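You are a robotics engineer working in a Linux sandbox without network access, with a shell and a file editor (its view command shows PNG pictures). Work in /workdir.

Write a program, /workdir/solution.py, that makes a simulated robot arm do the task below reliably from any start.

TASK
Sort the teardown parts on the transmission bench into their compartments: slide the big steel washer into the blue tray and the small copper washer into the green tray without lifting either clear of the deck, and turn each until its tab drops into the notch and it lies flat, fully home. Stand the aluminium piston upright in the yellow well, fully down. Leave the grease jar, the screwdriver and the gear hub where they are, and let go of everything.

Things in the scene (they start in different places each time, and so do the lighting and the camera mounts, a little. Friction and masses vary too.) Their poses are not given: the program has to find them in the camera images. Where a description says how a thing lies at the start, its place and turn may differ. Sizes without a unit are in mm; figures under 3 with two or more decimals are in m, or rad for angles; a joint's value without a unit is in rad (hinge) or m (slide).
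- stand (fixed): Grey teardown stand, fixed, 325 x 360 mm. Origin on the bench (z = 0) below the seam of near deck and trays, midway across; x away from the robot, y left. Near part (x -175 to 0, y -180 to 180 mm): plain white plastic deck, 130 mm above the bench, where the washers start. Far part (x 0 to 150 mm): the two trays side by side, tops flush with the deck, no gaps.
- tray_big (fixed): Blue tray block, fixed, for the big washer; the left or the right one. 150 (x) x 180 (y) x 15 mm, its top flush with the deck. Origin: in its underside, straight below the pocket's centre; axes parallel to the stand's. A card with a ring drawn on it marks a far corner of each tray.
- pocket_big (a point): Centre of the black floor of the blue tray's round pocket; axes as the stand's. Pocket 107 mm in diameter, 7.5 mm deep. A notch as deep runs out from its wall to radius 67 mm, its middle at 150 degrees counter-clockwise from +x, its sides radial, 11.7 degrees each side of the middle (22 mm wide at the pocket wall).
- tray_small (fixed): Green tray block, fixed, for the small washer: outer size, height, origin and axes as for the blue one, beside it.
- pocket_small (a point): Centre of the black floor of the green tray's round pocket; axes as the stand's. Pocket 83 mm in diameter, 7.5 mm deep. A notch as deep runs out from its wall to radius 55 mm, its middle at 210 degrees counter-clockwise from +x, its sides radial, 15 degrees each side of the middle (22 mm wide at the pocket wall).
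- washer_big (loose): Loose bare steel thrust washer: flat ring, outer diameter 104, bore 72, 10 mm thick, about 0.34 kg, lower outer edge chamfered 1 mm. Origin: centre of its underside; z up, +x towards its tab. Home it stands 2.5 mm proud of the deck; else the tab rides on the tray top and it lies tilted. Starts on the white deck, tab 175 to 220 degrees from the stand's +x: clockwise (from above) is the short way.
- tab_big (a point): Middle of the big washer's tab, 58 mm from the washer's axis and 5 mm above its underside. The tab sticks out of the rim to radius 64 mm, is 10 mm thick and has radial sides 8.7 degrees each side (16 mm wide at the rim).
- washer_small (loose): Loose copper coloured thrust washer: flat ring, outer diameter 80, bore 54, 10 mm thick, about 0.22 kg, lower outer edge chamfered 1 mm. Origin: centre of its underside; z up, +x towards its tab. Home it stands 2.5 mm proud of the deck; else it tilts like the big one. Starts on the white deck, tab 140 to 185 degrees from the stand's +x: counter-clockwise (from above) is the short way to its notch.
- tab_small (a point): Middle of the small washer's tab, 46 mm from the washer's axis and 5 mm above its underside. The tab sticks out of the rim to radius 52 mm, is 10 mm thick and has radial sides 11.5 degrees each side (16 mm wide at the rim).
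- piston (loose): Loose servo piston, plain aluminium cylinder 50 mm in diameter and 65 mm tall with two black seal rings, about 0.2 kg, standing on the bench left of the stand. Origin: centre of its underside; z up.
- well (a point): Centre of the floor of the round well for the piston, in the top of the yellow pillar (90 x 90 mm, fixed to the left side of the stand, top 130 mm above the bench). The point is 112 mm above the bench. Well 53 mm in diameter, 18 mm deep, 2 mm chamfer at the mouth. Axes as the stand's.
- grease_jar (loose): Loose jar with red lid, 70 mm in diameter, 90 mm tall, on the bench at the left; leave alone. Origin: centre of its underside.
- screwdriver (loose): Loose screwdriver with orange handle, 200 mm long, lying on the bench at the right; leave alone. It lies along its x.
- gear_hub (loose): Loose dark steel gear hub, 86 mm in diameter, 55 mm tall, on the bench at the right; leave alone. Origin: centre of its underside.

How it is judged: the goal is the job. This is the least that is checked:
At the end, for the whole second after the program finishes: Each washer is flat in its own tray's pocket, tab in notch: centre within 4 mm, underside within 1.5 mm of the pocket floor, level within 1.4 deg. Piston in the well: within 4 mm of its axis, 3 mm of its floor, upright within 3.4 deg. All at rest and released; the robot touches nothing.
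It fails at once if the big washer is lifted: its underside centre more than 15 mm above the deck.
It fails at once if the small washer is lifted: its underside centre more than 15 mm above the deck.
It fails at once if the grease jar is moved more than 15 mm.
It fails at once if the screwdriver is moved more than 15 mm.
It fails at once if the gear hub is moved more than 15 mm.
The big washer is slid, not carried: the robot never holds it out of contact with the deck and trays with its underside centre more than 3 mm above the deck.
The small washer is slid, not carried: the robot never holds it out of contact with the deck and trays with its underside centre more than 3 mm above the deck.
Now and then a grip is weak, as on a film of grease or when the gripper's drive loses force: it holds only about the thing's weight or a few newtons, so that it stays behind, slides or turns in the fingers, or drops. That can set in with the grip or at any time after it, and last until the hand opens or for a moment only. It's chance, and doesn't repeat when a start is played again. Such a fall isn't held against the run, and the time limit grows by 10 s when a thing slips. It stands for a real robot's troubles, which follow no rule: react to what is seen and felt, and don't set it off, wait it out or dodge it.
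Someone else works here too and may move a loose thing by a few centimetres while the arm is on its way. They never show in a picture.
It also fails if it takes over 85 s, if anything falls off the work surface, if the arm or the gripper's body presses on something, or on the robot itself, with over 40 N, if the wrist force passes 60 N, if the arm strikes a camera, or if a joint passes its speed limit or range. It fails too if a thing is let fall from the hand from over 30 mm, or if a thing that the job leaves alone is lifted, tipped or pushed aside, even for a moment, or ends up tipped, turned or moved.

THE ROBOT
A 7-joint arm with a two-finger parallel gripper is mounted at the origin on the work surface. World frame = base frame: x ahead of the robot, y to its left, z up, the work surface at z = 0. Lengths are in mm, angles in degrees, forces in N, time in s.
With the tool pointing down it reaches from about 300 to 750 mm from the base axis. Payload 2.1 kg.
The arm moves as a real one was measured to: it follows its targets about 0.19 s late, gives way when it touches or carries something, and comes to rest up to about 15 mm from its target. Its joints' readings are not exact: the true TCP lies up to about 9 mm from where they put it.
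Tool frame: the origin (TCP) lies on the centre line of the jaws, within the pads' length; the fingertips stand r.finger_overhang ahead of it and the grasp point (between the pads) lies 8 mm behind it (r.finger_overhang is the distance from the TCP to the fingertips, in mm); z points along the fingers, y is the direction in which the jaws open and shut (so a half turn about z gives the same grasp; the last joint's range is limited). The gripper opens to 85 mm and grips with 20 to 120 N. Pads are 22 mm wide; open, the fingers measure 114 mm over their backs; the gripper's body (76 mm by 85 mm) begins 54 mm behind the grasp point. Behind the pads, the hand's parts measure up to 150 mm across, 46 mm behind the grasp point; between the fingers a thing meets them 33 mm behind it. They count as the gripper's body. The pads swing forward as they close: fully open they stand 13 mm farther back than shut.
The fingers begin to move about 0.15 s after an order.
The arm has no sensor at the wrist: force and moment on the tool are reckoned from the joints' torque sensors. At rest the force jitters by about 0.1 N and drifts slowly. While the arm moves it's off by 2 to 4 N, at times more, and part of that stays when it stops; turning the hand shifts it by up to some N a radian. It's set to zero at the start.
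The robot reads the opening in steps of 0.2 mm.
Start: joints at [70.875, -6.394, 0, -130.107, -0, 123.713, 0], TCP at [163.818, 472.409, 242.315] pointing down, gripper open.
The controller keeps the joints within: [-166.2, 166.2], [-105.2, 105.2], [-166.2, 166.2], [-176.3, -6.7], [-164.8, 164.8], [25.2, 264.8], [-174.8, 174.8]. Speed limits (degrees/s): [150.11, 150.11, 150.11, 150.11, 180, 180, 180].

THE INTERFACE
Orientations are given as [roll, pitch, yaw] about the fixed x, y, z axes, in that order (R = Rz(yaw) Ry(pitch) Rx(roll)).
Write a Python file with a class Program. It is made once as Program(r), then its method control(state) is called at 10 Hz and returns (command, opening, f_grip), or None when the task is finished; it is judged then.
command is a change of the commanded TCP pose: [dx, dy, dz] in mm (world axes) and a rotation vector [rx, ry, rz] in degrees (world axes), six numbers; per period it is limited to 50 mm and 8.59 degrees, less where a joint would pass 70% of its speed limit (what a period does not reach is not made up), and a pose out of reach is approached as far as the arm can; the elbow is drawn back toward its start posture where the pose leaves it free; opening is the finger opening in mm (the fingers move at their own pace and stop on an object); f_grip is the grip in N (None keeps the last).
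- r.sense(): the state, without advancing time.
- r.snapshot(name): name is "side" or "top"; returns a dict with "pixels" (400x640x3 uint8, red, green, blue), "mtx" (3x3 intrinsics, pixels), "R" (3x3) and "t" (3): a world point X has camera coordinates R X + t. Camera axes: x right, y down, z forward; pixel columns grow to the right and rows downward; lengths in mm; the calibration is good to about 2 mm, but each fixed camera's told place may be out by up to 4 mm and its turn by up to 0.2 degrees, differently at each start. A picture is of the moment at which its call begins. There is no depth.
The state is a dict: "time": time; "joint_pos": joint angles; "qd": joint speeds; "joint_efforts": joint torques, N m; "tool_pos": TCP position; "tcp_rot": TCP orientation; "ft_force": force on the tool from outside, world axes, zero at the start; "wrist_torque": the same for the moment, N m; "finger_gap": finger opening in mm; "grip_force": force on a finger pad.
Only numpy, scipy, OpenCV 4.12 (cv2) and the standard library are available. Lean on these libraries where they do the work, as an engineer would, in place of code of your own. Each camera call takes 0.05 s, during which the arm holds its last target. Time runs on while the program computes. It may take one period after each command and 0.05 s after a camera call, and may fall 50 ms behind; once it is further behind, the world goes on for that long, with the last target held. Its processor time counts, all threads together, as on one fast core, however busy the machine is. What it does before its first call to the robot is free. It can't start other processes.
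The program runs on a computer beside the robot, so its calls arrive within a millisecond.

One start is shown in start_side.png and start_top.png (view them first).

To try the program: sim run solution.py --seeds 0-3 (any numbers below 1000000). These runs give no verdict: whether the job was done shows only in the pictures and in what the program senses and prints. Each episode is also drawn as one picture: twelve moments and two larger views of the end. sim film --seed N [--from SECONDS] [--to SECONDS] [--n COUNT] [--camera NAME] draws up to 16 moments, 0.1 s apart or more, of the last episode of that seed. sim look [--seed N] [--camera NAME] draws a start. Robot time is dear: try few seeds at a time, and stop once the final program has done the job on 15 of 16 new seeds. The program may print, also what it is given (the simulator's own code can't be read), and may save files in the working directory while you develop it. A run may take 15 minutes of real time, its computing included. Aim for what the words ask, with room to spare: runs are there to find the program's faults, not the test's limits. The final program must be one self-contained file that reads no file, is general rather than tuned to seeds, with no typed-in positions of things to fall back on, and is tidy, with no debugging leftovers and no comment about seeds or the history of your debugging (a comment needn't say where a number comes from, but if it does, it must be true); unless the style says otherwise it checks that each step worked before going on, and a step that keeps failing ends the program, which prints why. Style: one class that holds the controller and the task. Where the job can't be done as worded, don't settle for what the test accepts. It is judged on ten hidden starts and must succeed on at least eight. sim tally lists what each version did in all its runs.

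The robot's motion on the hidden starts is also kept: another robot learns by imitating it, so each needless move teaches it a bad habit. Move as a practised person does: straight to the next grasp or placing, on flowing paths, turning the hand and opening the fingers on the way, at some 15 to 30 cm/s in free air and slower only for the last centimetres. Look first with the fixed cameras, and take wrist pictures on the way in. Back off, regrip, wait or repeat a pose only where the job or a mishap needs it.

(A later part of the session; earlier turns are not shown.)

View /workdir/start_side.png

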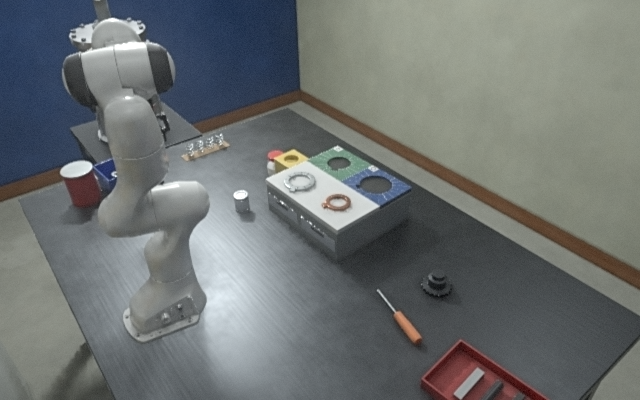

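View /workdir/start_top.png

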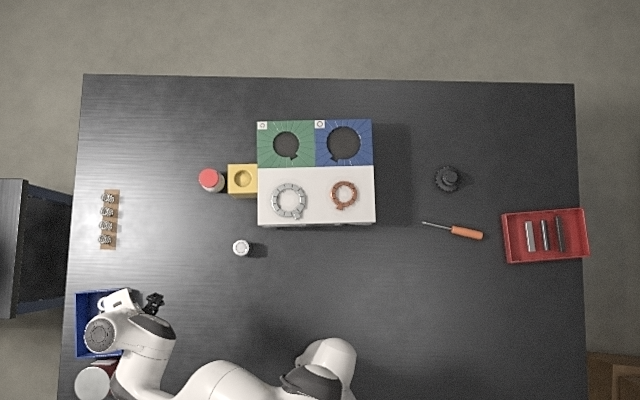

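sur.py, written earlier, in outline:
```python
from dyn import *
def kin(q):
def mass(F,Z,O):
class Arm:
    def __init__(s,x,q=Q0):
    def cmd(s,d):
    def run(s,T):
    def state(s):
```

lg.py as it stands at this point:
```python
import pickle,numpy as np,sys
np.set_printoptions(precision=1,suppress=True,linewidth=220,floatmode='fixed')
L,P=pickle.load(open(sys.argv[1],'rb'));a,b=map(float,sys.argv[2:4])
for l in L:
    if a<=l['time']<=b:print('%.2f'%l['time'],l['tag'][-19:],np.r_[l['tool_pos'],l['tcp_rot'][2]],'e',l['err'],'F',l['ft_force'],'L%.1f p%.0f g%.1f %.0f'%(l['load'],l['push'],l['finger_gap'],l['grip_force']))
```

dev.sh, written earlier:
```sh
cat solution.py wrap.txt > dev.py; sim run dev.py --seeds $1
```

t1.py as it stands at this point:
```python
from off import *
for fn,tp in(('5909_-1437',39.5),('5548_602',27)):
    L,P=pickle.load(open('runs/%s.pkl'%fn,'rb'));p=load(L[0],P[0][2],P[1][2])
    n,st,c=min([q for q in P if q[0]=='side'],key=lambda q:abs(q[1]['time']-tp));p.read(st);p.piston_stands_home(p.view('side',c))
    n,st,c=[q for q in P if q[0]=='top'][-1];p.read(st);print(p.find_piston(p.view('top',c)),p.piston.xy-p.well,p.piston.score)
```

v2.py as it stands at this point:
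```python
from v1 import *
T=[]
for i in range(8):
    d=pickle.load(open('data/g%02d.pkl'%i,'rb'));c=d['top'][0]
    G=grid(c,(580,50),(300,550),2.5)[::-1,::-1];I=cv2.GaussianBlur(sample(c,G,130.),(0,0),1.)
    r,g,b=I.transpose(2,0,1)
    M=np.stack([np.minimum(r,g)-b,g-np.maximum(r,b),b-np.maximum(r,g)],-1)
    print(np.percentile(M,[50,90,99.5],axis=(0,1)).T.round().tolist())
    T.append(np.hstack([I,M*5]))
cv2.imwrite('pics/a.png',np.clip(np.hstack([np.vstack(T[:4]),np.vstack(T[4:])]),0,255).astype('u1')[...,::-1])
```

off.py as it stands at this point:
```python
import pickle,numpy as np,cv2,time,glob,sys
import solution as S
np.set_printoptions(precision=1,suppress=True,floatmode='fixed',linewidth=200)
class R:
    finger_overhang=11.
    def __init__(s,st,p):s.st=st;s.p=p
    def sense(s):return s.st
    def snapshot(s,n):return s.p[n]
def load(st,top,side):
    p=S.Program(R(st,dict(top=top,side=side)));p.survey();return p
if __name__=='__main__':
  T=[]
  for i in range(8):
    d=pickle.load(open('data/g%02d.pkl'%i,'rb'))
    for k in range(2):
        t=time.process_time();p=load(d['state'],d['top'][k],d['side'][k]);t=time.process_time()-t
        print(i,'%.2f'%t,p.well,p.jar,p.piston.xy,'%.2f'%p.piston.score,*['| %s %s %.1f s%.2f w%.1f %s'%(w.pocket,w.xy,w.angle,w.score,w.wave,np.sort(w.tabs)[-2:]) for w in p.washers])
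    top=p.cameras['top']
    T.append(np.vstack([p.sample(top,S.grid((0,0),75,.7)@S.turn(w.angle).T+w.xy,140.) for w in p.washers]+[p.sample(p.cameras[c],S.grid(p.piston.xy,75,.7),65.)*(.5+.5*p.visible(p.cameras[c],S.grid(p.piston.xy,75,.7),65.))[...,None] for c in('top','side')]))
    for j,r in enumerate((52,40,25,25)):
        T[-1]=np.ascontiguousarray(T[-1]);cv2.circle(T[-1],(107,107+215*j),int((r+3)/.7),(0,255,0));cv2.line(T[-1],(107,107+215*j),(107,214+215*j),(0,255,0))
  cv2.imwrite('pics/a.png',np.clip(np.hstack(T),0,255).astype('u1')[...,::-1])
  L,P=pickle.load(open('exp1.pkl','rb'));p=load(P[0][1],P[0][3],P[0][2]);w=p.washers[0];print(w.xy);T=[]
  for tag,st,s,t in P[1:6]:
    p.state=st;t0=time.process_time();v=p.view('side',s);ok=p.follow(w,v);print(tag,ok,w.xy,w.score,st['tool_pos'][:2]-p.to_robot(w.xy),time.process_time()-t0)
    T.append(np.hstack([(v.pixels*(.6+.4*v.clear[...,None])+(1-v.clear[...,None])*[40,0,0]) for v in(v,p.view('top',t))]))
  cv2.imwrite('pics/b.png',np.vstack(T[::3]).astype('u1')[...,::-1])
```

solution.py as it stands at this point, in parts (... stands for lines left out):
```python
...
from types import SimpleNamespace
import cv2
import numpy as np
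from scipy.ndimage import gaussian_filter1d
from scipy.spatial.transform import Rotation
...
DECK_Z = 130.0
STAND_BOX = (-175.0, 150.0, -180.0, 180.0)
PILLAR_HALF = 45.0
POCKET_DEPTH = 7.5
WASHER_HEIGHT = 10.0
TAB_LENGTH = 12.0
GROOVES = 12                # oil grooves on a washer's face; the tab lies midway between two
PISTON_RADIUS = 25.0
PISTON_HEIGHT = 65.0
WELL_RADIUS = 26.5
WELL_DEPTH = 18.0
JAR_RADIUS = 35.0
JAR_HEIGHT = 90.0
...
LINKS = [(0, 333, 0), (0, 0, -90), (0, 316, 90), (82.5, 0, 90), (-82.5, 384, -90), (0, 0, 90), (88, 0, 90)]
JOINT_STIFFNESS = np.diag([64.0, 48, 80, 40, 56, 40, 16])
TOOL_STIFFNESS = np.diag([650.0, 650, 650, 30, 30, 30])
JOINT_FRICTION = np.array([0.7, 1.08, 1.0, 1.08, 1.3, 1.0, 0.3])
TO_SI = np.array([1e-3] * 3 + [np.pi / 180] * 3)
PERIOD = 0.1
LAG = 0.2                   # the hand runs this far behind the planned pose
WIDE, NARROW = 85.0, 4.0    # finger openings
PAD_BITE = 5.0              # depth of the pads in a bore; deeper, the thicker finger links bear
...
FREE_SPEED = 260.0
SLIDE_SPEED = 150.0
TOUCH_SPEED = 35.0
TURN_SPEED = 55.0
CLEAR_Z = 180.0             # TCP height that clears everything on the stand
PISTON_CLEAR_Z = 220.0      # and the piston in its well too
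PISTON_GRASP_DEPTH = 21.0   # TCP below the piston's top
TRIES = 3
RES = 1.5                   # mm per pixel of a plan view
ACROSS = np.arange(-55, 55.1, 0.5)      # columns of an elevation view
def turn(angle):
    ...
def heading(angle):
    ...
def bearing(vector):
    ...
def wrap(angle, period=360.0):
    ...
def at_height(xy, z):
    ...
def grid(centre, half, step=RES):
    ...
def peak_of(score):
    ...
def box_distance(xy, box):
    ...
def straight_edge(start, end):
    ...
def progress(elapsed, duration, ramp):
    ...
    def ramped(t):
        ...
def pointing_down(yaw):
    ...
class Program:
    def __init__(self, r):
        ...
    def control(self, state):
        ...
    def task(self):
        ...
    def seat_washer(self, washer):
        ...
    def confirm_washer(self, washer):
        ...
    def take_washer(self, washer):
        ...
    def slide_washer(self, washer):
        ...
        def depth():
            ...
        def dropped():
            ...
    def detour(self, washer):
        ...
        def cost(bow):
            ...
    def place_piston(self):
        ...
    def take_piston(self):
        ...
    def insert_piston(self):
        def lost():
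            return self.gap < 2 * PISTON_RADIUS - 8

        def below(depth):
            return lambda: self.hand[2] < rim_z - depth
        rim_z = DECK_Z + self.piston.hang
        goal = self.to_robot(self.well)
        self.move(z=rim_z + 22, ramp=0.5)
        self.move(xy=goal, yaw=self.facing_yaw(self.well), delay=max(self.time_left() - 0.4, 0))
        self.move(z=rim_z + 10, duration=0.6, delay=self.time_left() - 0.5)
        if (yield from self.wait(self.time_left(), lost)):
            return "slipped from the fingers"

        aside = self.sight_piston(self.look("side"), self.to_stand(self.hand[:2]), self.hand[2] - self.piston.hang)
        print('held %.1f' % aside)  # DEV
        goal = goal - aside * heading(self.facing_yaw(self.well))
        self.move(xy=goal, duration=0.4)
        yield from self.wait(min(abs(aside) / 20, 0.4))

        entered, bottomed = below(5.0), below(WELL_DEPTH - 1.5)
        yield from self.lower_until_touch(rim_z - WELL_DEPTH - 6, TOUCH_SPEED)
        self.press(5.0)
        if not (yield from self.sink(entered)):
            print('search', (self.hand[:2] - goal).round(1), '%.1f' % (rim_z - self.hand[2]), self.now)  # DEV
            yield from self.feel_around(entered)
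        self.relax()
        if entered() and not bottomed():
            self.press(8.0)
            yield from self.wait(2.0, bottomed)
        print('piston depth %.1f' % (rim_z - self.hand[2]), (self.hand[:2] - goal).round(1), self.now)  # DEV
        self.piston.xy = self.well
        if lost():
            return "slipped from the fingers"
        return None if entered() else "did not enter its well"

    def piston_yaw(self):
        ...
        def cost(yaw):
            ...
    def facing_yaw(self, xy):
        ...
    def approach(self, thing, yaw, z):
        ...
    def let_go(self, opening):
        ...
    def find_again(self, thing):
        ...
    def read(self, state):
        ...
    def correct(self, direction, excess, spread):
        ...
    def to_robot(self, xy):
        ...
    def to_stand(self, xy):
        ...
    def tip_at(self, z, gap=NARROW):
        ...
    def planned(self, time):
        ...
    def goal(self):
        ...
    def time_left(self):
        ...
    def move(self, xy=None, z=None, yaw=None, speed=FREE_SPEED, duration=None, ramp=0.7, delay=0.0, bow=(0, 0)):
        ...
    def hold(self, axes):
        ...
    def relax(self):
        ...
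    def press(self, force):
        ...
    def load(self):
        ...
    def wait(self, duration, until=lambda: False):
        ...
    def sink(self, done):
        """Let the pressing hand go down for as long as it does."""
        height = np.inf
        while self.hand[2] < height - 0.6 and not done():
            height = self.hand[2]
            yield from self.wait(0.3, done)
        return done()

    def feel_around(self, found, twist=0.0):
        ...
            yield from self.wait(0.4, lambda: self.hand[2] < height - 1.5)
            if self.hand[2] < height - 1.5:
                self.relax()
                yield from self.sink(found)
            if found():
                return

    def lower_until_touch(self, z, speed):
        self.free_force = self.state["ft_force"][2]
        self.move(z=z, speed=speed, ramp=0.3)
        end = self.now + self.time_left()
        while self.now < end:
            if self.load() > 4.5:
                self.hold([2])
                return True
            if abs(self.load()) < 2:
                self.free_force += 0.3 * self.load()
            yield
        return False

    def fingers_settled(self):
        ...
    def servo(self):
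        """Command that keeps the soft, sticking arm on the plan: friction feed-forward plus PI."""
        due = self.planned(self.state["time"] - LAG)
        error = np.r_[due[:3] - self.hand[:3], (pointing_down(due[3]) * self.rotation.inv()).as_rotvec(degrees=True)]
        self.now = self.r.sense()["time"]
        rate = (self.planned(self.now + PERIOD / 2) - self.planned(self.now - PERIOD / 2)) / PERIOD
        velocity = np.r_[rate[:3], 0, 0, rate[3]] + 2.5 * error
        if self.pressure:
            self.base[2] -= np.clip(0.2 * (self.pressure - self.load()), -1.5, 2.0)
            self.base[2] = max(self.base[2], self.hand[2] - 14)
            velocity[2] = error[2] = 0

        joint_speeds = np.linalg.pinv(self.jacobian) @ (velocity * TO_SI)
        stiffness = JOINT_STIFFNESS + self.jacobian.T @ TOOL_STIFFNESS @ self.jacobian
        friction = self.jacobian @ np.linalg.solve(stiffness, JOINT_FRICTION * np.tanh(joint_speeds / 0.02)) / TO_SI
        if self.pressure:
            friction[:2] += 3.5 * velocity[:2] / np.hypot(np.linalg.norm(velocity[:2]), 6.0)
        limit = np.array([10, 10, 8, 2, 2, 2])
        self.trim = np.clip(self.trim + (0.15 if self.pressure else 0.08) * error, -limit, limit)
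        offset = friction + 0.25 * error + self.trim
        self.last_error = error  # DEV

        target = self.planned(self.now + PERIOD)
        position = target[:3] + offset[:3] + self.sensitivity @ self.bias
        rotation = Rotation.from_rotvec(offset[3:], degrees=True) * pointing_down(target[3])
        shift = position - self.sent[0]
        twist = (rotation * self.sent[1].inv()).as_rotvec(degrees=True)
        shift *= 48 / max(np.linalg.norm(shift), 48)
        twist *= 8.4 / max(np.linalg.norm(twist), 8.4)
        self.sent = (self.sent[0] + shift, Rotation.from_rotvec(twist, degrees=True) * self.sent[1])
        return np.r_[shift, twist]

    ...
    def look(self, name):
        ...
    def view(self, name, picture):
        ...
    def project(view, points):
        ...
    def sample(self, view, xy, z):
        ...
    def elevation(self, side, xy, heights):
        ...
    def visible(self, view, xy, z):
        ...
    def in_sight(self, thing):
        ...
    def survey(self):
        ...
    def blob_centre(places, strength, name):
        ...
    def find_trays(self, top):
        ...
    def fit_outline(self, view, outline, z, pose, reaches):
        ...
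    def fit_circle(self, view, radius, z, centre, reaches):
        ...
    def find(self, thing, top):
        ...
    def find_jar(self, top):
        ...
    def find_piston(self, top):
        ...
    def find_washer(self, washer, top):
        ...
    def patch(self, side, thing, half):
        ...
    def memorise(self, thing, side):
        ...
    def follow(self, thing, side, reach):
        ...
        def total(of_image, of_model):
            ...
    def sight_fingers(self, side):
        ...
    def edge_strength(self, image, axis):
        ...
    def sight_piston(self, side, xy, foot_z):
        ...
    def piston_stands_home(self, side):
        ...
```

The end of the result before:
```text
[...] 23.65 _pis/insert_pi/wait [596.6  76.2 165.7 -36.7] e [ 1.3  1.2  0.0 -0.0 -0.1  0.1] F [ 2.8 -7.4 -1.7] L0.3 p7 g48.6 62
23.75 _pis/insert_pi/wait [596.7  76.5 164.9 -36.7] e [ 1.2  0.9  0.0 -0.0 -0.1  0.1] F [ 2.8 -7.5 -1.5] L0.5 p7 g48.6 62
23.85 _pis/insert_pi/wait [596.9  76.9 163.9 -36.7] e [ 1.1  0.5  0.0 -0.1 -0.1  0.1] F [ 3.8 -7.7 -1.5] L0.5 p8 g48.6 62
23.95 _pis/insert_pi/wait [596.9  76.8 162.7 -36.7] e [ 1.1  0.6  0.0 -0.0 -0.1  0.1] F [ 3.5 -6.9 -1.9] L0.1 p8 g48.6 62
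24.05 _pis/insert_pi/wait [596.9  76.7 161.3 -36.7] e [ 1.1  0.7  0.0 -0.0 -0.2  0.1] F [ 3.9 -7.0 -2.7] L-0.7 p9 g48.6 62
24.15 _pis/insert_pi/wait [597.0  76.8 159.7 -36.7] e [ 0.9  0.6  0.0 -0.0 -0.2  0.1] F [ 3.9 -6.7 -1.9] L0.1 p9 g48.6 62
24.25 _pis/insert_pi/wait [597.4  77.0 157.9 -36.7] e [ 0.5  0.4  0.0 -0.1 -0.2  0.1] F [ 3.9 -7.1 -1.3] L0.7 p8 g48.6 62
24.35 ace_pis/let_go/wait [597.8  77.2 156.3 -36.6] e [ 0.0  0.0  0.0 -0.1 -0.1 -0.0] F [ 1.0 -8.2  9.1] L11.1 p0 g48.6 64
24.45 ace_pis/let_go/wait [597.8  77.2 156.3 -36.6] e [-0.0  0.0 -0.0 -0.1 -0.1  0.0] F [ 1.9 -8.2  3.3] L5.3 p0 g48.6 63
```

```bash
cd /workdir; cp solution.py sol_v4.py; cat > ff.py <<'E'
from sur import *
import glob,solution as S
rows=[]
for n,fn in enumerate(sorted(glob.glob('runs/*.pkl'))):
    L,P=pickle.load(open(fn,'rb'));T=np.array([l['time'] for l in L]);X=np.array([np.r_[l['tool_pos'],l['tcp_rot'][2]] for l in L])
    from scipy.interpolate import CubicSpline
    f=CubicSpline(T,X)
    free=np.array([l['push']==0 and abs(l['load'])<5 and not('fingers' in l['tag'] or 'let_go' in l['tag']) for l in L])
    for i in range(2,len(L)-7):
        if not free[i:i+5].all():continue
        t=T[i+1]-.1;v=(f(t+.25)-f(t+.15))/.1
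        if np.linalg.norm(v[:3])<12:continue
        a=(f(t+.45)-2*f(t+.3)+f(t+.15))/.0225;v3=(f(t+.35)-f(t+.25))/.1;l=L[i];F,p,J,Z,O=kin(np.radians(l['joint_pos']));Pi=np.linalg.pinv(J)
        six=lambda v:np.r_[v[:3]/1e3,0,0,np.radians(v[3])]
        C=1e3*(J@np.linalg.inv(S.JOINT_STIFFNESS+J.T@S.TOOL_STIFFNESS@J))[:3];qd=Pi@six(v);qdd=Pi@six(a)
        null=(np.eye(7)-Pi@J)[:,2]*-np.radians(l['joint_pos'][2])*.8
        rows.append(dict(y=l['sent']-f(t+.3)[:3],C=C,qd=qd,qdd=qdd,M=mass(F,Z,O),v=v,a=a,null=null,tau=l['joint_efforts'],n=n,J=J,held=l['finger_gap']>45 and l['grip_force']>10))
print(len(rows));Y=np.concatenate([r['y'] for r in rows]);sp=np.repeat([np.linalg.norm(r['v'][:3]) for r in rows],3);ids=np.repeat([r['n'] for r in rows],3)
fr=lambda r,e=.02,k=0:np.tanh((r['qd']+k*r['null'])/e)
print('now',(Y-np.concatenate([r['C']@(S.JOINT_FRICTION*fr(r)) for r in rows])).reshape(-1,3).std(0))
Fe=dict(fc=lambda r:(r['C']*fr(r))[:,:6],fcn=lambda r:(r['C']*fr(r,.02,1))[:,:6],fce=lambda r:(r['C']*fr(r,.008,1))[:,:6],b=lambda r:(r['C']*r['qd'])[:,:6],v=lambda r:r['v'][:3,None],a=lambda r:r['a'][:3,None],M=lambda r:(r['C']@r['M']@r['qdd'])[:,None],c=lambda r:np.eye(3),g=lambda r:(r['C']@r['J'][2])[:,None]*[1,r['held']],load=lambda r:(r['C']*fr(r)*abs(r['tau']))[:,[1,3]],tb=lambda r:r['C'][:,:6])
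for ks in('fc g','fcn g','fce g','fc g v a','fc g v M','fc g b','fc g b v M','fcn g b v M','fcn g b v M load','fcn g b v M tb'):
    A=np.vstack([np.hstack([Fe[k](r) for k in ks.split()]) for r in rows]);x=np.linalg.lstsq(A,Y,rcond=None)[0];e=Y-A@x;print(ks,e.reshape(-1,3).std(0),e[sp<80].std().round(2),x.round(3).tolist())
E
python3 ff.py
```

```text
297
now [4.61 3.86 2.7 ]
fc g [3.64 2.43 2.55] 2.36 [-2.05, 2.13, -0.119, 1.577, 2.248, 0.984, 3.044, 1.856]
fcn g [3.69 2.56 2.55] 2.35 [-1.6, 2.147, -0.865, 1.572, 1.779, 0.975, 3.008, 1.883]
fce g [3.81 2.59 2.61] 2.5 [-1.522, 2.121, -0.893, 1.409, 1.641, 0.9, 2.917, 2.023]
fc g v a [3.39 2.57 2.02] 2.28 [-2.36, 2.042, -0.087, 1.556, 1.336, 1.131, 3.489, 1.327, 0.006, 0.005]
fc g v M [3.42 2.53 2.03] 2.32 [-2.381, 2.068, -0.123, 1.509, 1.471, 1.092, 3.379, 1.403, 0.006, 0.72]
fc g b [2.49 2.17 2.48] 2.14 [-0.465, 1.239, -0.693, 0.097, 2.178, 1.666, 3.747, 1.161, -11.244, 2.894, 11.553, 6.631, 16.05, -0.909]
fc g b v M [1.89 1.88 1.75] 1.94 [-0.336, 1.086, 0.576, 0.694, 3.14, 1.793, 3.889, 1.759, 10.568, 7.343, 10.351, 10.801, -20.265, 5.962, -0.039, 0.589]
fcn g b v M [1.88 1.93 1.73] 1.96 [-0.482, 1.114, -0.818, 0.663, 2.271, 1.746, 3.894, 1.698, 7.995, 7.012, 20.96, 10.555, -9.629, 5.794, -0.037, 0.615]
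fcn g b v M load [1.87 1.9  1.68] 1.93 [-0.42, 0.114, -0.743, 1.248, 2.404, 1.757, 3.668, 1.754, 9.184, 7.159, 21.161, 10.49, -11.712, 5.81, -0.04, 0.594, 0.03, -0.021]
fcn g b v M tb [1.88 1.91 1.7 ] 1.91 [-0.161, 1.063, -0.491, 0.657, 1.96, 1.442, 6.921, 1.848, 6.965, 7.023, 18.305, 10.6, -6.82, 6.815, -0.037, 0.614, -0.2, 2.951, 1.917, -1.002, -2.165, -1.881]
```

```bash
cd /workdir; python3 - <<'E'
s=open('solution.py').read()
s=s.replace('''        yield from self.lower_until_touch(rim_z - WELL_DEPTH - 6, TOUCH_SPEED)
        self.press(5.0)
        if not (yield from self.sink(entered)):
            print('search', (self.hand[:2] - goal).round(1), '%.1f' % (rim_z - self.hand[2]), self.now)  # DEV
            yield from self.feel_around(entered)
        self.relax()
        if entered() and not bottomed():
            self.press(8.0)
            yield from self.wait(2.0, bottomed)
''','''        yield from self.lower_until_touch(rim_z - WELL_DEPTH - 5, TOUCH_SPEED, 9.0)
        if not bottomed():
            self.press(6.0)
            if not (yield from self.sink(entered)):
                print('search', (self.hand[:2] - goal).round(1), '%.1f' % (rim_z - self.hand[2]), self.now)  # DEV
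                yield from self.feel_around(entered)
            self.relax()
            if entered():
                self.press(10.0)
                yield from self.sink(bottomed)
''')
s=s.replace("def lower_until_touch(self, z, speed):","def lower_until_touch(self, z, speed, force=4.5):").replace("if self.load() > 4.5:","if self.load() > force:")
s=s.replace('''        height = np.inf
        while self.hand[2] < height - 0.6 and not done():
''','''        height, end = np.inf, self.now + 3.0
        while (self.hand[2] < height - 0.6 or self.load() < self.pressure / 2) and self.now < end and not done():
''')
s=s.replace('''            velocity[2] = error[2] = 0
''','''            velocity[2], error[2] = -2.0 * max(self.pressure - self.load() - 2, 0), 0
''')
s=s.replace('''        self.trim = np.clip(self.trim + (0.15 if self.pressure else 0.08) * error, -limit, limit)
''','''        gain = 0.15 if self.pressure or np.linalg.norm(rate[:3]) < 60 else 0.06
        self.trim = np.clip(self.trim + gain * error, -limit, limit)
''')
open('solution.py','w').write(s)
E
bash dev.sh 3-8
```

```text
seed 3: ran (24.85 s)
  peaks (forces smoothed over 0.04 s; joint_speed as a share of its limit): {'wrist_N': 16.16, 'joint_speed': 0.43}; upsets: ['piston was moved 25 mm at 1.3 s']
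  printed:
    fingers -3.0 0.52 3.45
    fingers 1.0 0.47 4.5
    big washer offset [ 0.4 -3.  -0.5] gap 57.5 e -0.5 score 0.96
    level 0.9
    seat [ 1.3 -0.8] drop 8.5 yaw 0.1 t 7.5
    fingers 0.0 0.66 9.6
    fingers 1.5 0.34 10.55
    small washer offset [ 1.4 -2.2 -0.5] gap 38.9 e -0.0 score 0.97
    level 1.5
    seat [ 1.7 -1.2] drop 8.0 yaw 0.0 t 13.6
    MOVED piston [-12.7  21.6] 14.55 1.0000001
    big washer seen [0.2 1. ] 0.2 True 4.2
    small washer seen [0.  0.5] 1.1 True 5.1
    piston gap 48.4 63 [ 1.3 -0.2] False 0.68
    held -1.5
    piston depth 17.7 [0.3 1.1] 22.3
    home? aside 0.5 proud -2.5 score 1.66
    Done: both washers and the piston are home.
    runs/6149_-664.pkl
seed 4: ran (28.37 s, 0.07 s of it while the program computed)
  peaks (forces smoothed over 0.04 s; joint_speed as a share of its limit): {'wrist_N': 13.86, 'joint_speed': 0.44}
  printed:
    fingers -12.5 0.26 2.475
    fingers 6.0 0.24 3.525
    big washer offset [ 6.8 -6.2 -0.7] gap 55.9 e -2.0 score 0.95
    level 1.9
    seat [ 0.8 -2. ] drop 8.0 yaw -0.1 t 7.1
    fingers 5.0 0.28 9.475
    fingers 3.0 0.18 10.425
    small washer offset [ 2.8 -5.6 -0.8] gap 37.1 e 1.1 score 0.93
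    level 1.3
    search [ 2.  -1.9] -0.1 14.125
    seat [1.8 1.4] drop 8.0 yaw -2.5 t 16.1
    big washer seen [-0.6 -0.5] -0.2 True 4.0
    small washer seen [ 0.4 -1.4] -3.1 True 4.4
    piston gap 48.6 62 [ 0.4 -0.3] False 0.58
    held -3.5
    search [-1.3 -0.1] 0.6 24.725
    piston depth 17.4 [0.1 1.2] 25.825
    home? aside -2.0 proud 2.0 score 1.23
    Done: both washers and the piston are home.
    runs/5776_462.pkl
seed 5: ran (45.74 s, 0.09 s of it while the program computed)
  peaks (forces smoothed over 0.04 s; joint_speed as a share of its limit): {'wrist_N': 12.45, 'joint_speed': 0.46}
  printed:
    fingers -5.0 0.64 3.3417
    fingers -1.0 0.51 4.4917
    big washer offset [-0.1 -8.2 -0.6] gap 57.5 e -0.2 score 0.93
    level 1.6
    search [ 0.3 -0.7] 3.3 8.3917
    seat [3.  1.2] drop 2.7 yaw 8.4 t 14.2
    The big washer did not drop into its pocket.
    big washer offset [ 1.5 -9.9 -0.9] gap 48.2 e 1.0 score 0.97
    search [-1.4 -0.2] 4.4 22.4417
    seat [0.5 1.4] drop 7.4 yaw 7.4 t 28.2
    fingers 1.5 0.80 29.9417
    fingers 0.5 0.65 30.8917
    small washer offset [ 1.  -7.5 -0.6] gap 38.1 e 0.8 score 0.94
    level 1.1
    seat [ 0.4 -1.6] drop 8.1 yaw -0.0 t 34.3
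    big washer seen [-0.2  0.8] 3.4 True 3.8
    small washer seen [-0.7  0.6] 1.5 True 4.1
    piston gap 48.4 63 [ 1.3 -0.3] False 0.59
    held -3.0
    piston depth 17.9 [-0.3  0.8] 43.1917
    home? aside -1.0 proud 3.5 score 1.48
    Done: both washers and the piston are home.
    runs/5687_-729.pkl
seed 6: ran (67.76 s, 0.06 s of it while the program computed)
  peaks (forces smoothed over 0.04 s; joint_speed as a share of its limit): {'wrist_N': 12.44, 'joint_speed': 0.4}
  printed:
    fingers -4.0 0.52 2.8583
    fingers -1.0 0.40 3.9083
    big washer offset [ 1.4 -5.4 -0.7] gap 57.8 e 0.8 score 0.92
    level 1.3
    search [ 2.1 -0. ] 2.6 7.8083
    seat [2.6 0.6] drop 3.9 yaw 8.9 t 13.6
    The big washer did not drop into its pocket.
    big washer offset [ 1.2 -6.6 -0.9] gap 51.3 e 0.5 score 0.95
    search [ 0.4 -1.6] 2.5 24.6583
    seat [ 1.6 -1.5] drop 3.0 yaw 7.5 t 30.5
    The big washer did not drop into its pocket.
    fingers 0.0 0.53 35.6083
    fingers 1.0 0.34 36.5583
    small washer offset [-2.2 -7.1 -0.7] gap 38.9 e 1.3 score 0.91
    level 1.5
    seat [ 3.3 -0.6] drop 8.3 yaw -0.1 t 39.4
    MOVED piston [-18.1 -40.3] 43.5583 0.8859719
    MOVED piston [ -7.8 -18.7] 44.1083 0.8405334
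    MOVED piston [ -8.2 -18.7] 44.4583 0.7853989
    MOVED piston [-28.8 -47.5] 44.8083 0.7141373
    small washer seen [ 1.2 -0.9] -1.0 True 5.8
    piston gap 46.0 0 [-0.3 -0.2] False 0.64
    The piston is not between the fingers.
    MOVED piston [-24.2 -52. ] 52.3083 0.830749
    MOVED piston [-2.2 -6.7] 52.8583 0.82476014
    MOVED piston [ -9.  -24.7] 53.1083 0.75732577
    piston gap 46.0 0 [ 0.  -0.2] False 0.64
    The piston is not between the fingers.
    MOVED piston [-22.5 -49.6] 60.4083 0.7906581
    MOVED piston [-3.7 -9.7] 60.9583 0.81014305
    MOVED piston [ -8.  -17.8] 61.2083 0.7730116
    piston gap 46.0 0 [-0.4  0.2] False 0.66
    The piston is not between the fingers.
    Stopped: the piston is not between the fingers, after 3 tries.
    runs/5792_-1093.pkl
seed 7: ran (32.22 s, 0.07 s of it while the program computed)
  peaks (forces smoothed over 0.04 s; joint_speed as a share of its limit): {'wrist_N': 14.01, 'joint_speed': 0.35}
  printed:
    fingers -9.5 0.43 2.475
    fingers 2.5 0.26 3.525
    big washer offset [ 5.8 -5.5 -0.7] gap 57.1 e 0.2 score 0.87
    level 1.9
    seat [ 0.1 -3.1] drop 7.9 yaw -0.4 t 7.0
    fingers -0.5 0.33 9.375
    fingers -3.0 0.19 10.325
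    small washer offset [ 3.9 -6.7 -0.7] gap 38.9 e 1.5 score 0.97
    level 1.3
    seat [1.2 1.3] drop 8.3 yaw 0.1 t 13.6
    MOVED piston [-8.1 -0.8] 16.425 0.86204696
    MOVED piston [-15.4 -50.6] 16.775 0.7606098
    The piston was met from above.
    MOVED piston [-11.1  -0.8] 23.475 0.7096373
    big washer seen [-0.6 -0.1] 0.4 True 4.7
    small washer seen [-1.5 -0.2] -0.2 True 5.4
    piston gap 48.4 62 [0.8 0.5] False 0.55
    held 8.0
    piston depth 18.4 [-0.7  1.5] 29.675
    home? aside 0.0 proud -1.5 score 1.59
    Done: both washers and the piston are home.
    runs/5920_521.pkl
seed 8: ran (38.31 s, 0.06 s of it while the program computed)
  peaks (forces smoothed over 0.04 s; joint_speed as a share of its limit): {'wrist_N': 19.16, 'joint_speed': 0.3}; upsets: ['piston was moved 16 mm at 19.3 s']
  printed:
    fingers -4.0 0.19 2.7583
    fingers -8.0 0.20 3.8083
    big washer offset [ 7.1 -2.1 -0.7] gap 56.9 e 6.8 score 0.96
    level 2.0
    seat [ 1.2 -1.7] drop 8.5 yaw 0.1 t 6.8
    fingers 1.0 0.16 8.9083
    fingers 0.0 0.17 9.8583
    small washer offset [ 5.2 -4.3 -0.9] gap 37.7 e 2.7 score 0.97
    level 1.4
    search [ 1.5 -2.3] -0.2 13.0583
    seat [1.3 2.5] drop 8.1 yaw 2.4 t 16.2
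    MOVED piston [ 9.3 11.1] 19.3583 0.8871971
    MOVED piston [ -9.2 -23.2] 20.1583 0.83880574
    The piston was met from above.
    MOVED piston [-23.6 -45. ] 26.2083 0.87704444
    The piston was met from above.
    MOVED piston [-24.  -46.4] 32.4583 0.87097865
    MOVED piston [-5.2 -5.2] 33.0083 0.7167621
    The piston was met from above.
    Stopped: the piston was met from above, after 3 tries.
    runs/5934_-691.pkl
seed 3 drawn, picture: /workdir/pics/film_25_3.png
seed 4 drawn, picture: /workdir/pics/film_25_4.png
seed 5 drawn, picture: /workdir/pics/film_25_5.png
seed 6 drawn, picture: /workdir/pics/film_25_6.png
seed 7 drawn, picture: /workdir/pics/film_25_7.png
seed 8 drawn, picture: /workdir/pics/film_25_8.png
6 run
```

```bash
cd /workdir; cat > c4.py <<'E'
from off import *
def opn(fn):
    L,P=pickle.load(open('runs/%s.pkl'%fn,'rb'));p=load(L[0],P[0][2],P[1][2])
    def get(t,name='side'):
        n,st,c=min([q for q in P if q[0]==name],key=lambda q:abs(q[1]['time']-t));p.read(st);return p.view(name,c)
    return L,P,p,get
def norm(im,txt=''):
    im=np.ascontiguousarray((255*np.clip(im/np.percentile(im,99),0,1)).astype('u1'));cv2.putText(im,txt,(5,20),0,.6,(255,255,0),2);return im
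def ele(p,v,xy,z,half=(70,60),res=.4):
    a=S.heading(p.facing_yaw(xy)-p.stand[2]);g=S.grid((0,0),half,res);X=np.dstack([xy+g[...,1:]*a,z-g[...,:1]])
    return cv2.remap(v.pixels,p.project(v,X),None,cv2.INTER_CUBIC)
if __name__=='__main__':
  rows=[];T=[]
  for fn,ts in(('5776_462',(2.5,3.5)),('5934_-691',(2.75,3.8,8.9,9.85))):
    L,P,p,get=opn(fn)
    for t in ts:v=get(t);T.append(norm(ele(p,v,p.to_stand(p.hand[:2]),p.hand[2]-11),fn+' %.1f'%t))
  rows.append(np.hstack(T))
  for fn,ts in(('5792_-1093',(0,42.5,43,43.55,44.1,44.5)),('5920_521',(0,15.4,15.9,16.4,16.8,17.3)),('5934_-691',(0,18.3,18.8,19.35,20.15,20.6))):
    L,P,p,get=opn(fn);T=[]
    for t in ts:v=get(t);T.append(norm(ele(p,v,p.piston.xy,65,(105,90),.6),fn+' %.1f'%p.now))
    rows.append(np.hstack(T))
  cv2.imwrite('pics/a.png',np.vstack(rows)[...,::-1])
  T=[]
  for fn,ts in(('5687_-729',(0,16.5,40)),('5792_-1093',(0,16,33))):
    L,P,p,get=opn(fn);w=p.washers[0]
    for t in ts:
        v=get(t,'top');p.find_washer(w,v);print(fn,p.now,w.xy-w.pocket,w.angle,w.score,np.sort(w.tabs)[-3:]);T.append(norm(p.sample(v,S.grid(w.xy,90,.6),135.)[::-1,::-1]))
  cv2.imwrite('pics/b.png',np.hstack(T)[...,::-1])
E
python3 c4.py; python3 lg.py runs/5687_-729.pkl 7 14.3 | awk 'NR%2'
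```

View /workdir/pics/a.png

View /workdir/pics/b.png

```text
5687_-729 0.0 [-169.2 -177.3] 192.5524762471517 5.1682734 [-29.9 -29.0  64.4]
5687_-729 17.0917 [1.5 0.3] 127.89199638366699 3.8260207 [-22.7 -20.7 116.0]
5687_-729 38.7917 [-0.2  0.8] 153.4347915649414 3.8035734 [-12.9 -11.6  49.4]
5792_-1093 0.0 [-159.7    5.4] 177.50987752278647 5.7858415 [-2.8 -2.2 17.4]
5792_-1093 16.5083 [2.2 1.4] 278.95182100931805 4.7707667 [-49.2 -41.3 132.3]
5792_-1093 33.4583 [0.2 1.8] 154.37070337931314 4.610557 [-42.6 -37.7 116.6]
7.09 wash/slide_was/wait [610.6 -34.9 141.1 -96.7] e [ 1.8  2.8  0.0  0.2 -0.1  0.0] F [-1.0 -6.6  4.5] L4.0 p11 g57.5 35
7.29 wash/slide_was/wait [ 632.7  -16.3  140.6 -104.3] e [-0.0  2.3  0.0  0.3  0.1 -0.5] F [-0.7 -5.6  4.3] L3.8 p11 g57.5 35
7.49 wash/slide_was/wait [ 645.5   -5.3  140.5 -109.5] e [ 0.6  3.3  0.0  0.3 -0.3 -0.8] F [-0.6 -5.6  6.7] L6.2 p11 g57.8 35
7.69 wash/slide_was/wait [ 651.4    0.3  139.5 -111.8] e [ 0.0  2.4  0.0  0.2 -0.3 -0.6] F [ 1.2 -6.2  3.5] L2.9 p10 g57.8 35
7.89 wash/slide_was/wait [ 651.1    1.5  137.6 -112.4] e [ 0.8  1.7  0.0  0.2 -0.4 -0.2] F [-1.4 -7.4  6.4] L5.9 p8 g57.8 39
8.09 slide_was/sink/wait [ 651.1    1.5  137.6 -112.4] e [ 0.8  1.7  0.0  0.2 -0.4 -0.2] F [-1.3 -7.1  6.6] L6.1 p7 g57.8 39
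8.29 slide_was/sink/wait [ 651.1    1.5  137.5 -112.4] e [ 0.8  1.7  0.0  0.1 -0.4 -0.2] F [-1.4 -7.4  6.5] L5.9 p7 g57.8 39
8.49 _was/feel_arou/wait [ 651.1    1.5  137.4 -112.5] e [ 0.8  1.7  0.0 -0.0 -0.4 -0.1] F [-1.2 -7.7  6.6] L6.1 p6 g57.8 39
8.69 _was/feel_arou/wait [ 651.2    1.9  137.4 -112.5] e [ 0.7  1.3  0.0 -0.1 -0.4 -0.1] F [-0.1 -8.3  6.6] L6.1 p6 g57.8 39
8.89 _was/feel_arou/wait [ 652.3    4.3  137.9 -112.3] e [ 0.4 -0.5  0.0 -0.2 -0.2  0.2] F [ 1.1 -8.3  3.8] L3.3 p7 g57.5 38
9.09 _was/feel_arou/wait [ 652.6    4.8  138.0 -111.9] e [ 1.0 -0.2  0.0 -0.0 -0.2  0.7] F [ 0.1 -7.9  3.9] L3.4 p8 g57.8 38
9.29 _was/feel_arou/wait [ 652.4    4.8  137.8 -112.0] e [-0.7  0.2  0.0 -0.2  0.2  0.8] F [ 1.5 -7.5  6.7] L6.2 p7 g57.8 39
9.49 _was/feel_arou/wait [ 652.3    4.9  138.2 -111.9] e [-3.8  0.2  0.0 -0.2  0.6  0.5] F [ 3.3 -6.8  5.1] L4.6 p7 g57.5 38
9.69 _was/feel_arou/wait [ 652.0    4.4  138.1 -112.5] e [-4.1 -1.4  0.0 -0.2  0.6  0.1] F [ 1.3 -4.2  5.5] L5.0 p7 g57.8 39
9.89 _was/feel_arou/wait [ 651.1    3.8  137.7 -113.7] e [-2.7 -3.8  0.0 -0.3  0.4 -0.2] F [ 0.6 -3.3  6.0] L5.5 p6 g57.8 39
10.09 _was/feel_arou/wait [ 650.4    3.3  137.8 -114.9] e [ 0.8 -3.9  0.0 -0.3 -0.1 -0.1] F [ 0.1 -4.5  3.8] L3.3 p7 g57.8 38
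10.29 _was/feel_arou/wait [ 651.2    3.3  137.4 -115.8] e [ 4.0 -3.2  0.0 -0.3 -0.6 -0.5] F [-1.2 -5.0  4.8] L4.3 p7 g57.8 39
10.49 _was/feel_arou/wait [ 651.9    3.8  137.6 -115.4] e [ 4.1 -0.9  0.0  0.1 -0.5 -0.7] F [-0.1 -6.2  5.7] L5.2 p7 g57.8 39
10.69 _was/feel_arou/wait [ 652.6    4.8  138.0 -115.0] e [ 2.8  2.4  0.0  0.3 -0.4 -0.1] F [-0.8 -8.2  5.6] L5.0 p8 g57.8 39
10.89 _was/feel_arou/wait [ 652.9    5.0  137.8 -114.1] e [-0.5  3.2  0.0  0.1  0.1  1.0] F [ 1.1 -7.7  6.7] L6.2 p7 g57.8 39
11.09 _was/feel_arou/wait [ 652.8    5.8  138.3 -111.9] e [-5.0  2.0  0.0 -0.0  0.8  1.5] F [ 3.6 -6.1  4.4] L3.9 p8 g57.5 38
11.29 _was/feel_arou/wait [ 652.6    5.9  138.3 -109.2] e [-5.7 -1.2  0.0 -0.2  0.8  0.7] F [ 3.5 -3.6  2.9] L2.4 p9 g57.5 38
11.49 _was/feel_arou/wait [ 652.6    5.2  138.2 -107.4] e [-5.0 -5.1  0.0 -0.4  0.8  0.7] F [ 3.3 -1.8  2.8] L2.3 p10 g57.5 38
11.69 _was/feel_arou/wait [ 652.8    5.1  137.6 -107.4] e [-1.6 -5.8  0.0 -0.4  0.3  0.2] F [ 0.2 -2.9  5.0] L4.5 p10 g57.8 38
11.89 _was/feel_arou/wait [ 652.7    4.6  136.9 -108.2] e [ 3.7 -4.5  0.0 -0.4 -0.5 -0.6] F [-3.1 -4.7  6.0] L5.5 p9 g57.8 38
12.09 _was/feel_arou/wait [ 652.3    4.4  136.9 -111.2] e [ 5.3 -0.4  0.0 -0.4 -0.7 -0.5] F [-2.5 -6.5  7.5] L7.0 p8 g57.8 39
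12.29 _was/feel_arou/wait [ 652.3    4.9  136.9 -114.9] e [ 5.0  4.5  0.0 -0.4 -0.7 -0.8] F [-4.5 -9.1  8.3] L7.8 p7 g57.8 39
12.49 _was/feel_arou/wait [ 650.9    5.4  137.4 -118.1] e [ 2.6  5.1  0.0 -0.1 -0.4 -0.3] F [-0.3 -8.0  6.8] L6.3 p7 g57.8 39
12.69 _was/feel_arou/wait [ 649.9    5.7  138.4 -119.9] e [-2.1  4.3  0.0  0.0  0.2 -0.8] F [ 1.5 -8.5  6.2] L5.7 p7 g57.8 38
12.89 _was/feel_arou/wait [ 649.9    5.6  138.5 -119.7] e [-3.5  0.4  0.0  0.1  0.4 -0.3] F [ 3.5 -4.7  4.9] L4.3 p7 g57.8 38
13.09 _was/feel_arou/wait [ 650.1    5.6  138.7 -118.3] e [-3.4 -5.5  0.0  0.0  0.4  0.6] F [ 3.3 -2.7  2.2] L1.7 p9 g57.8 38
13.29 _was/feel_arou/wait [ 652.8    5.1  138.0 -114.1] e [-2.3 -6.2  0.0  0.1  0.3  0.3] F [-0.0 -3.8  5.0] L4.5 p9 g57.8 39
13.49 _was/feel_arou/wait [ 654.2    2.0  137.6 -109.7] e [ 2.2 -2.5  0.0  0.1 -0.3  1.1] F [-2.0 -3.6  5.1] L4.5 p9 g57.8 39
13.69 _was/feel_arou/wait [ 654.2    2.6  137.4 -106.4] e [ 3.5  1.4  0.0  0.4 -0.4  1.1] F [-2.3 -7.9  6.9] L6.4 p8 g57.8 40
13.89 _was/feel_arou/wait [ 654.1    3.7  137.4 -104.0] e [ 3.0  6.9  0.0  0.7 -0.4  1.7] F [-0.8 -8.7  7.7] L7.2 p7 g57.8 40
14.09 wash/slide_was/wait [ 653.8    3.6  137.7 -104.0] e [0.2 0.0 0.0 0.6 0.1 0.0] F [ 2.6 -7.4  6.5] L6.0 p7 g57.8 40
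14.29 at_wash/let_go/wait [ 653.8    3.2  137.9 -104.4] e [0.0 0.1 0.0 0.1 0.2 0.2] F [ 1.3 -2.9  2.9] L2.4 p0 g57.8 38
```

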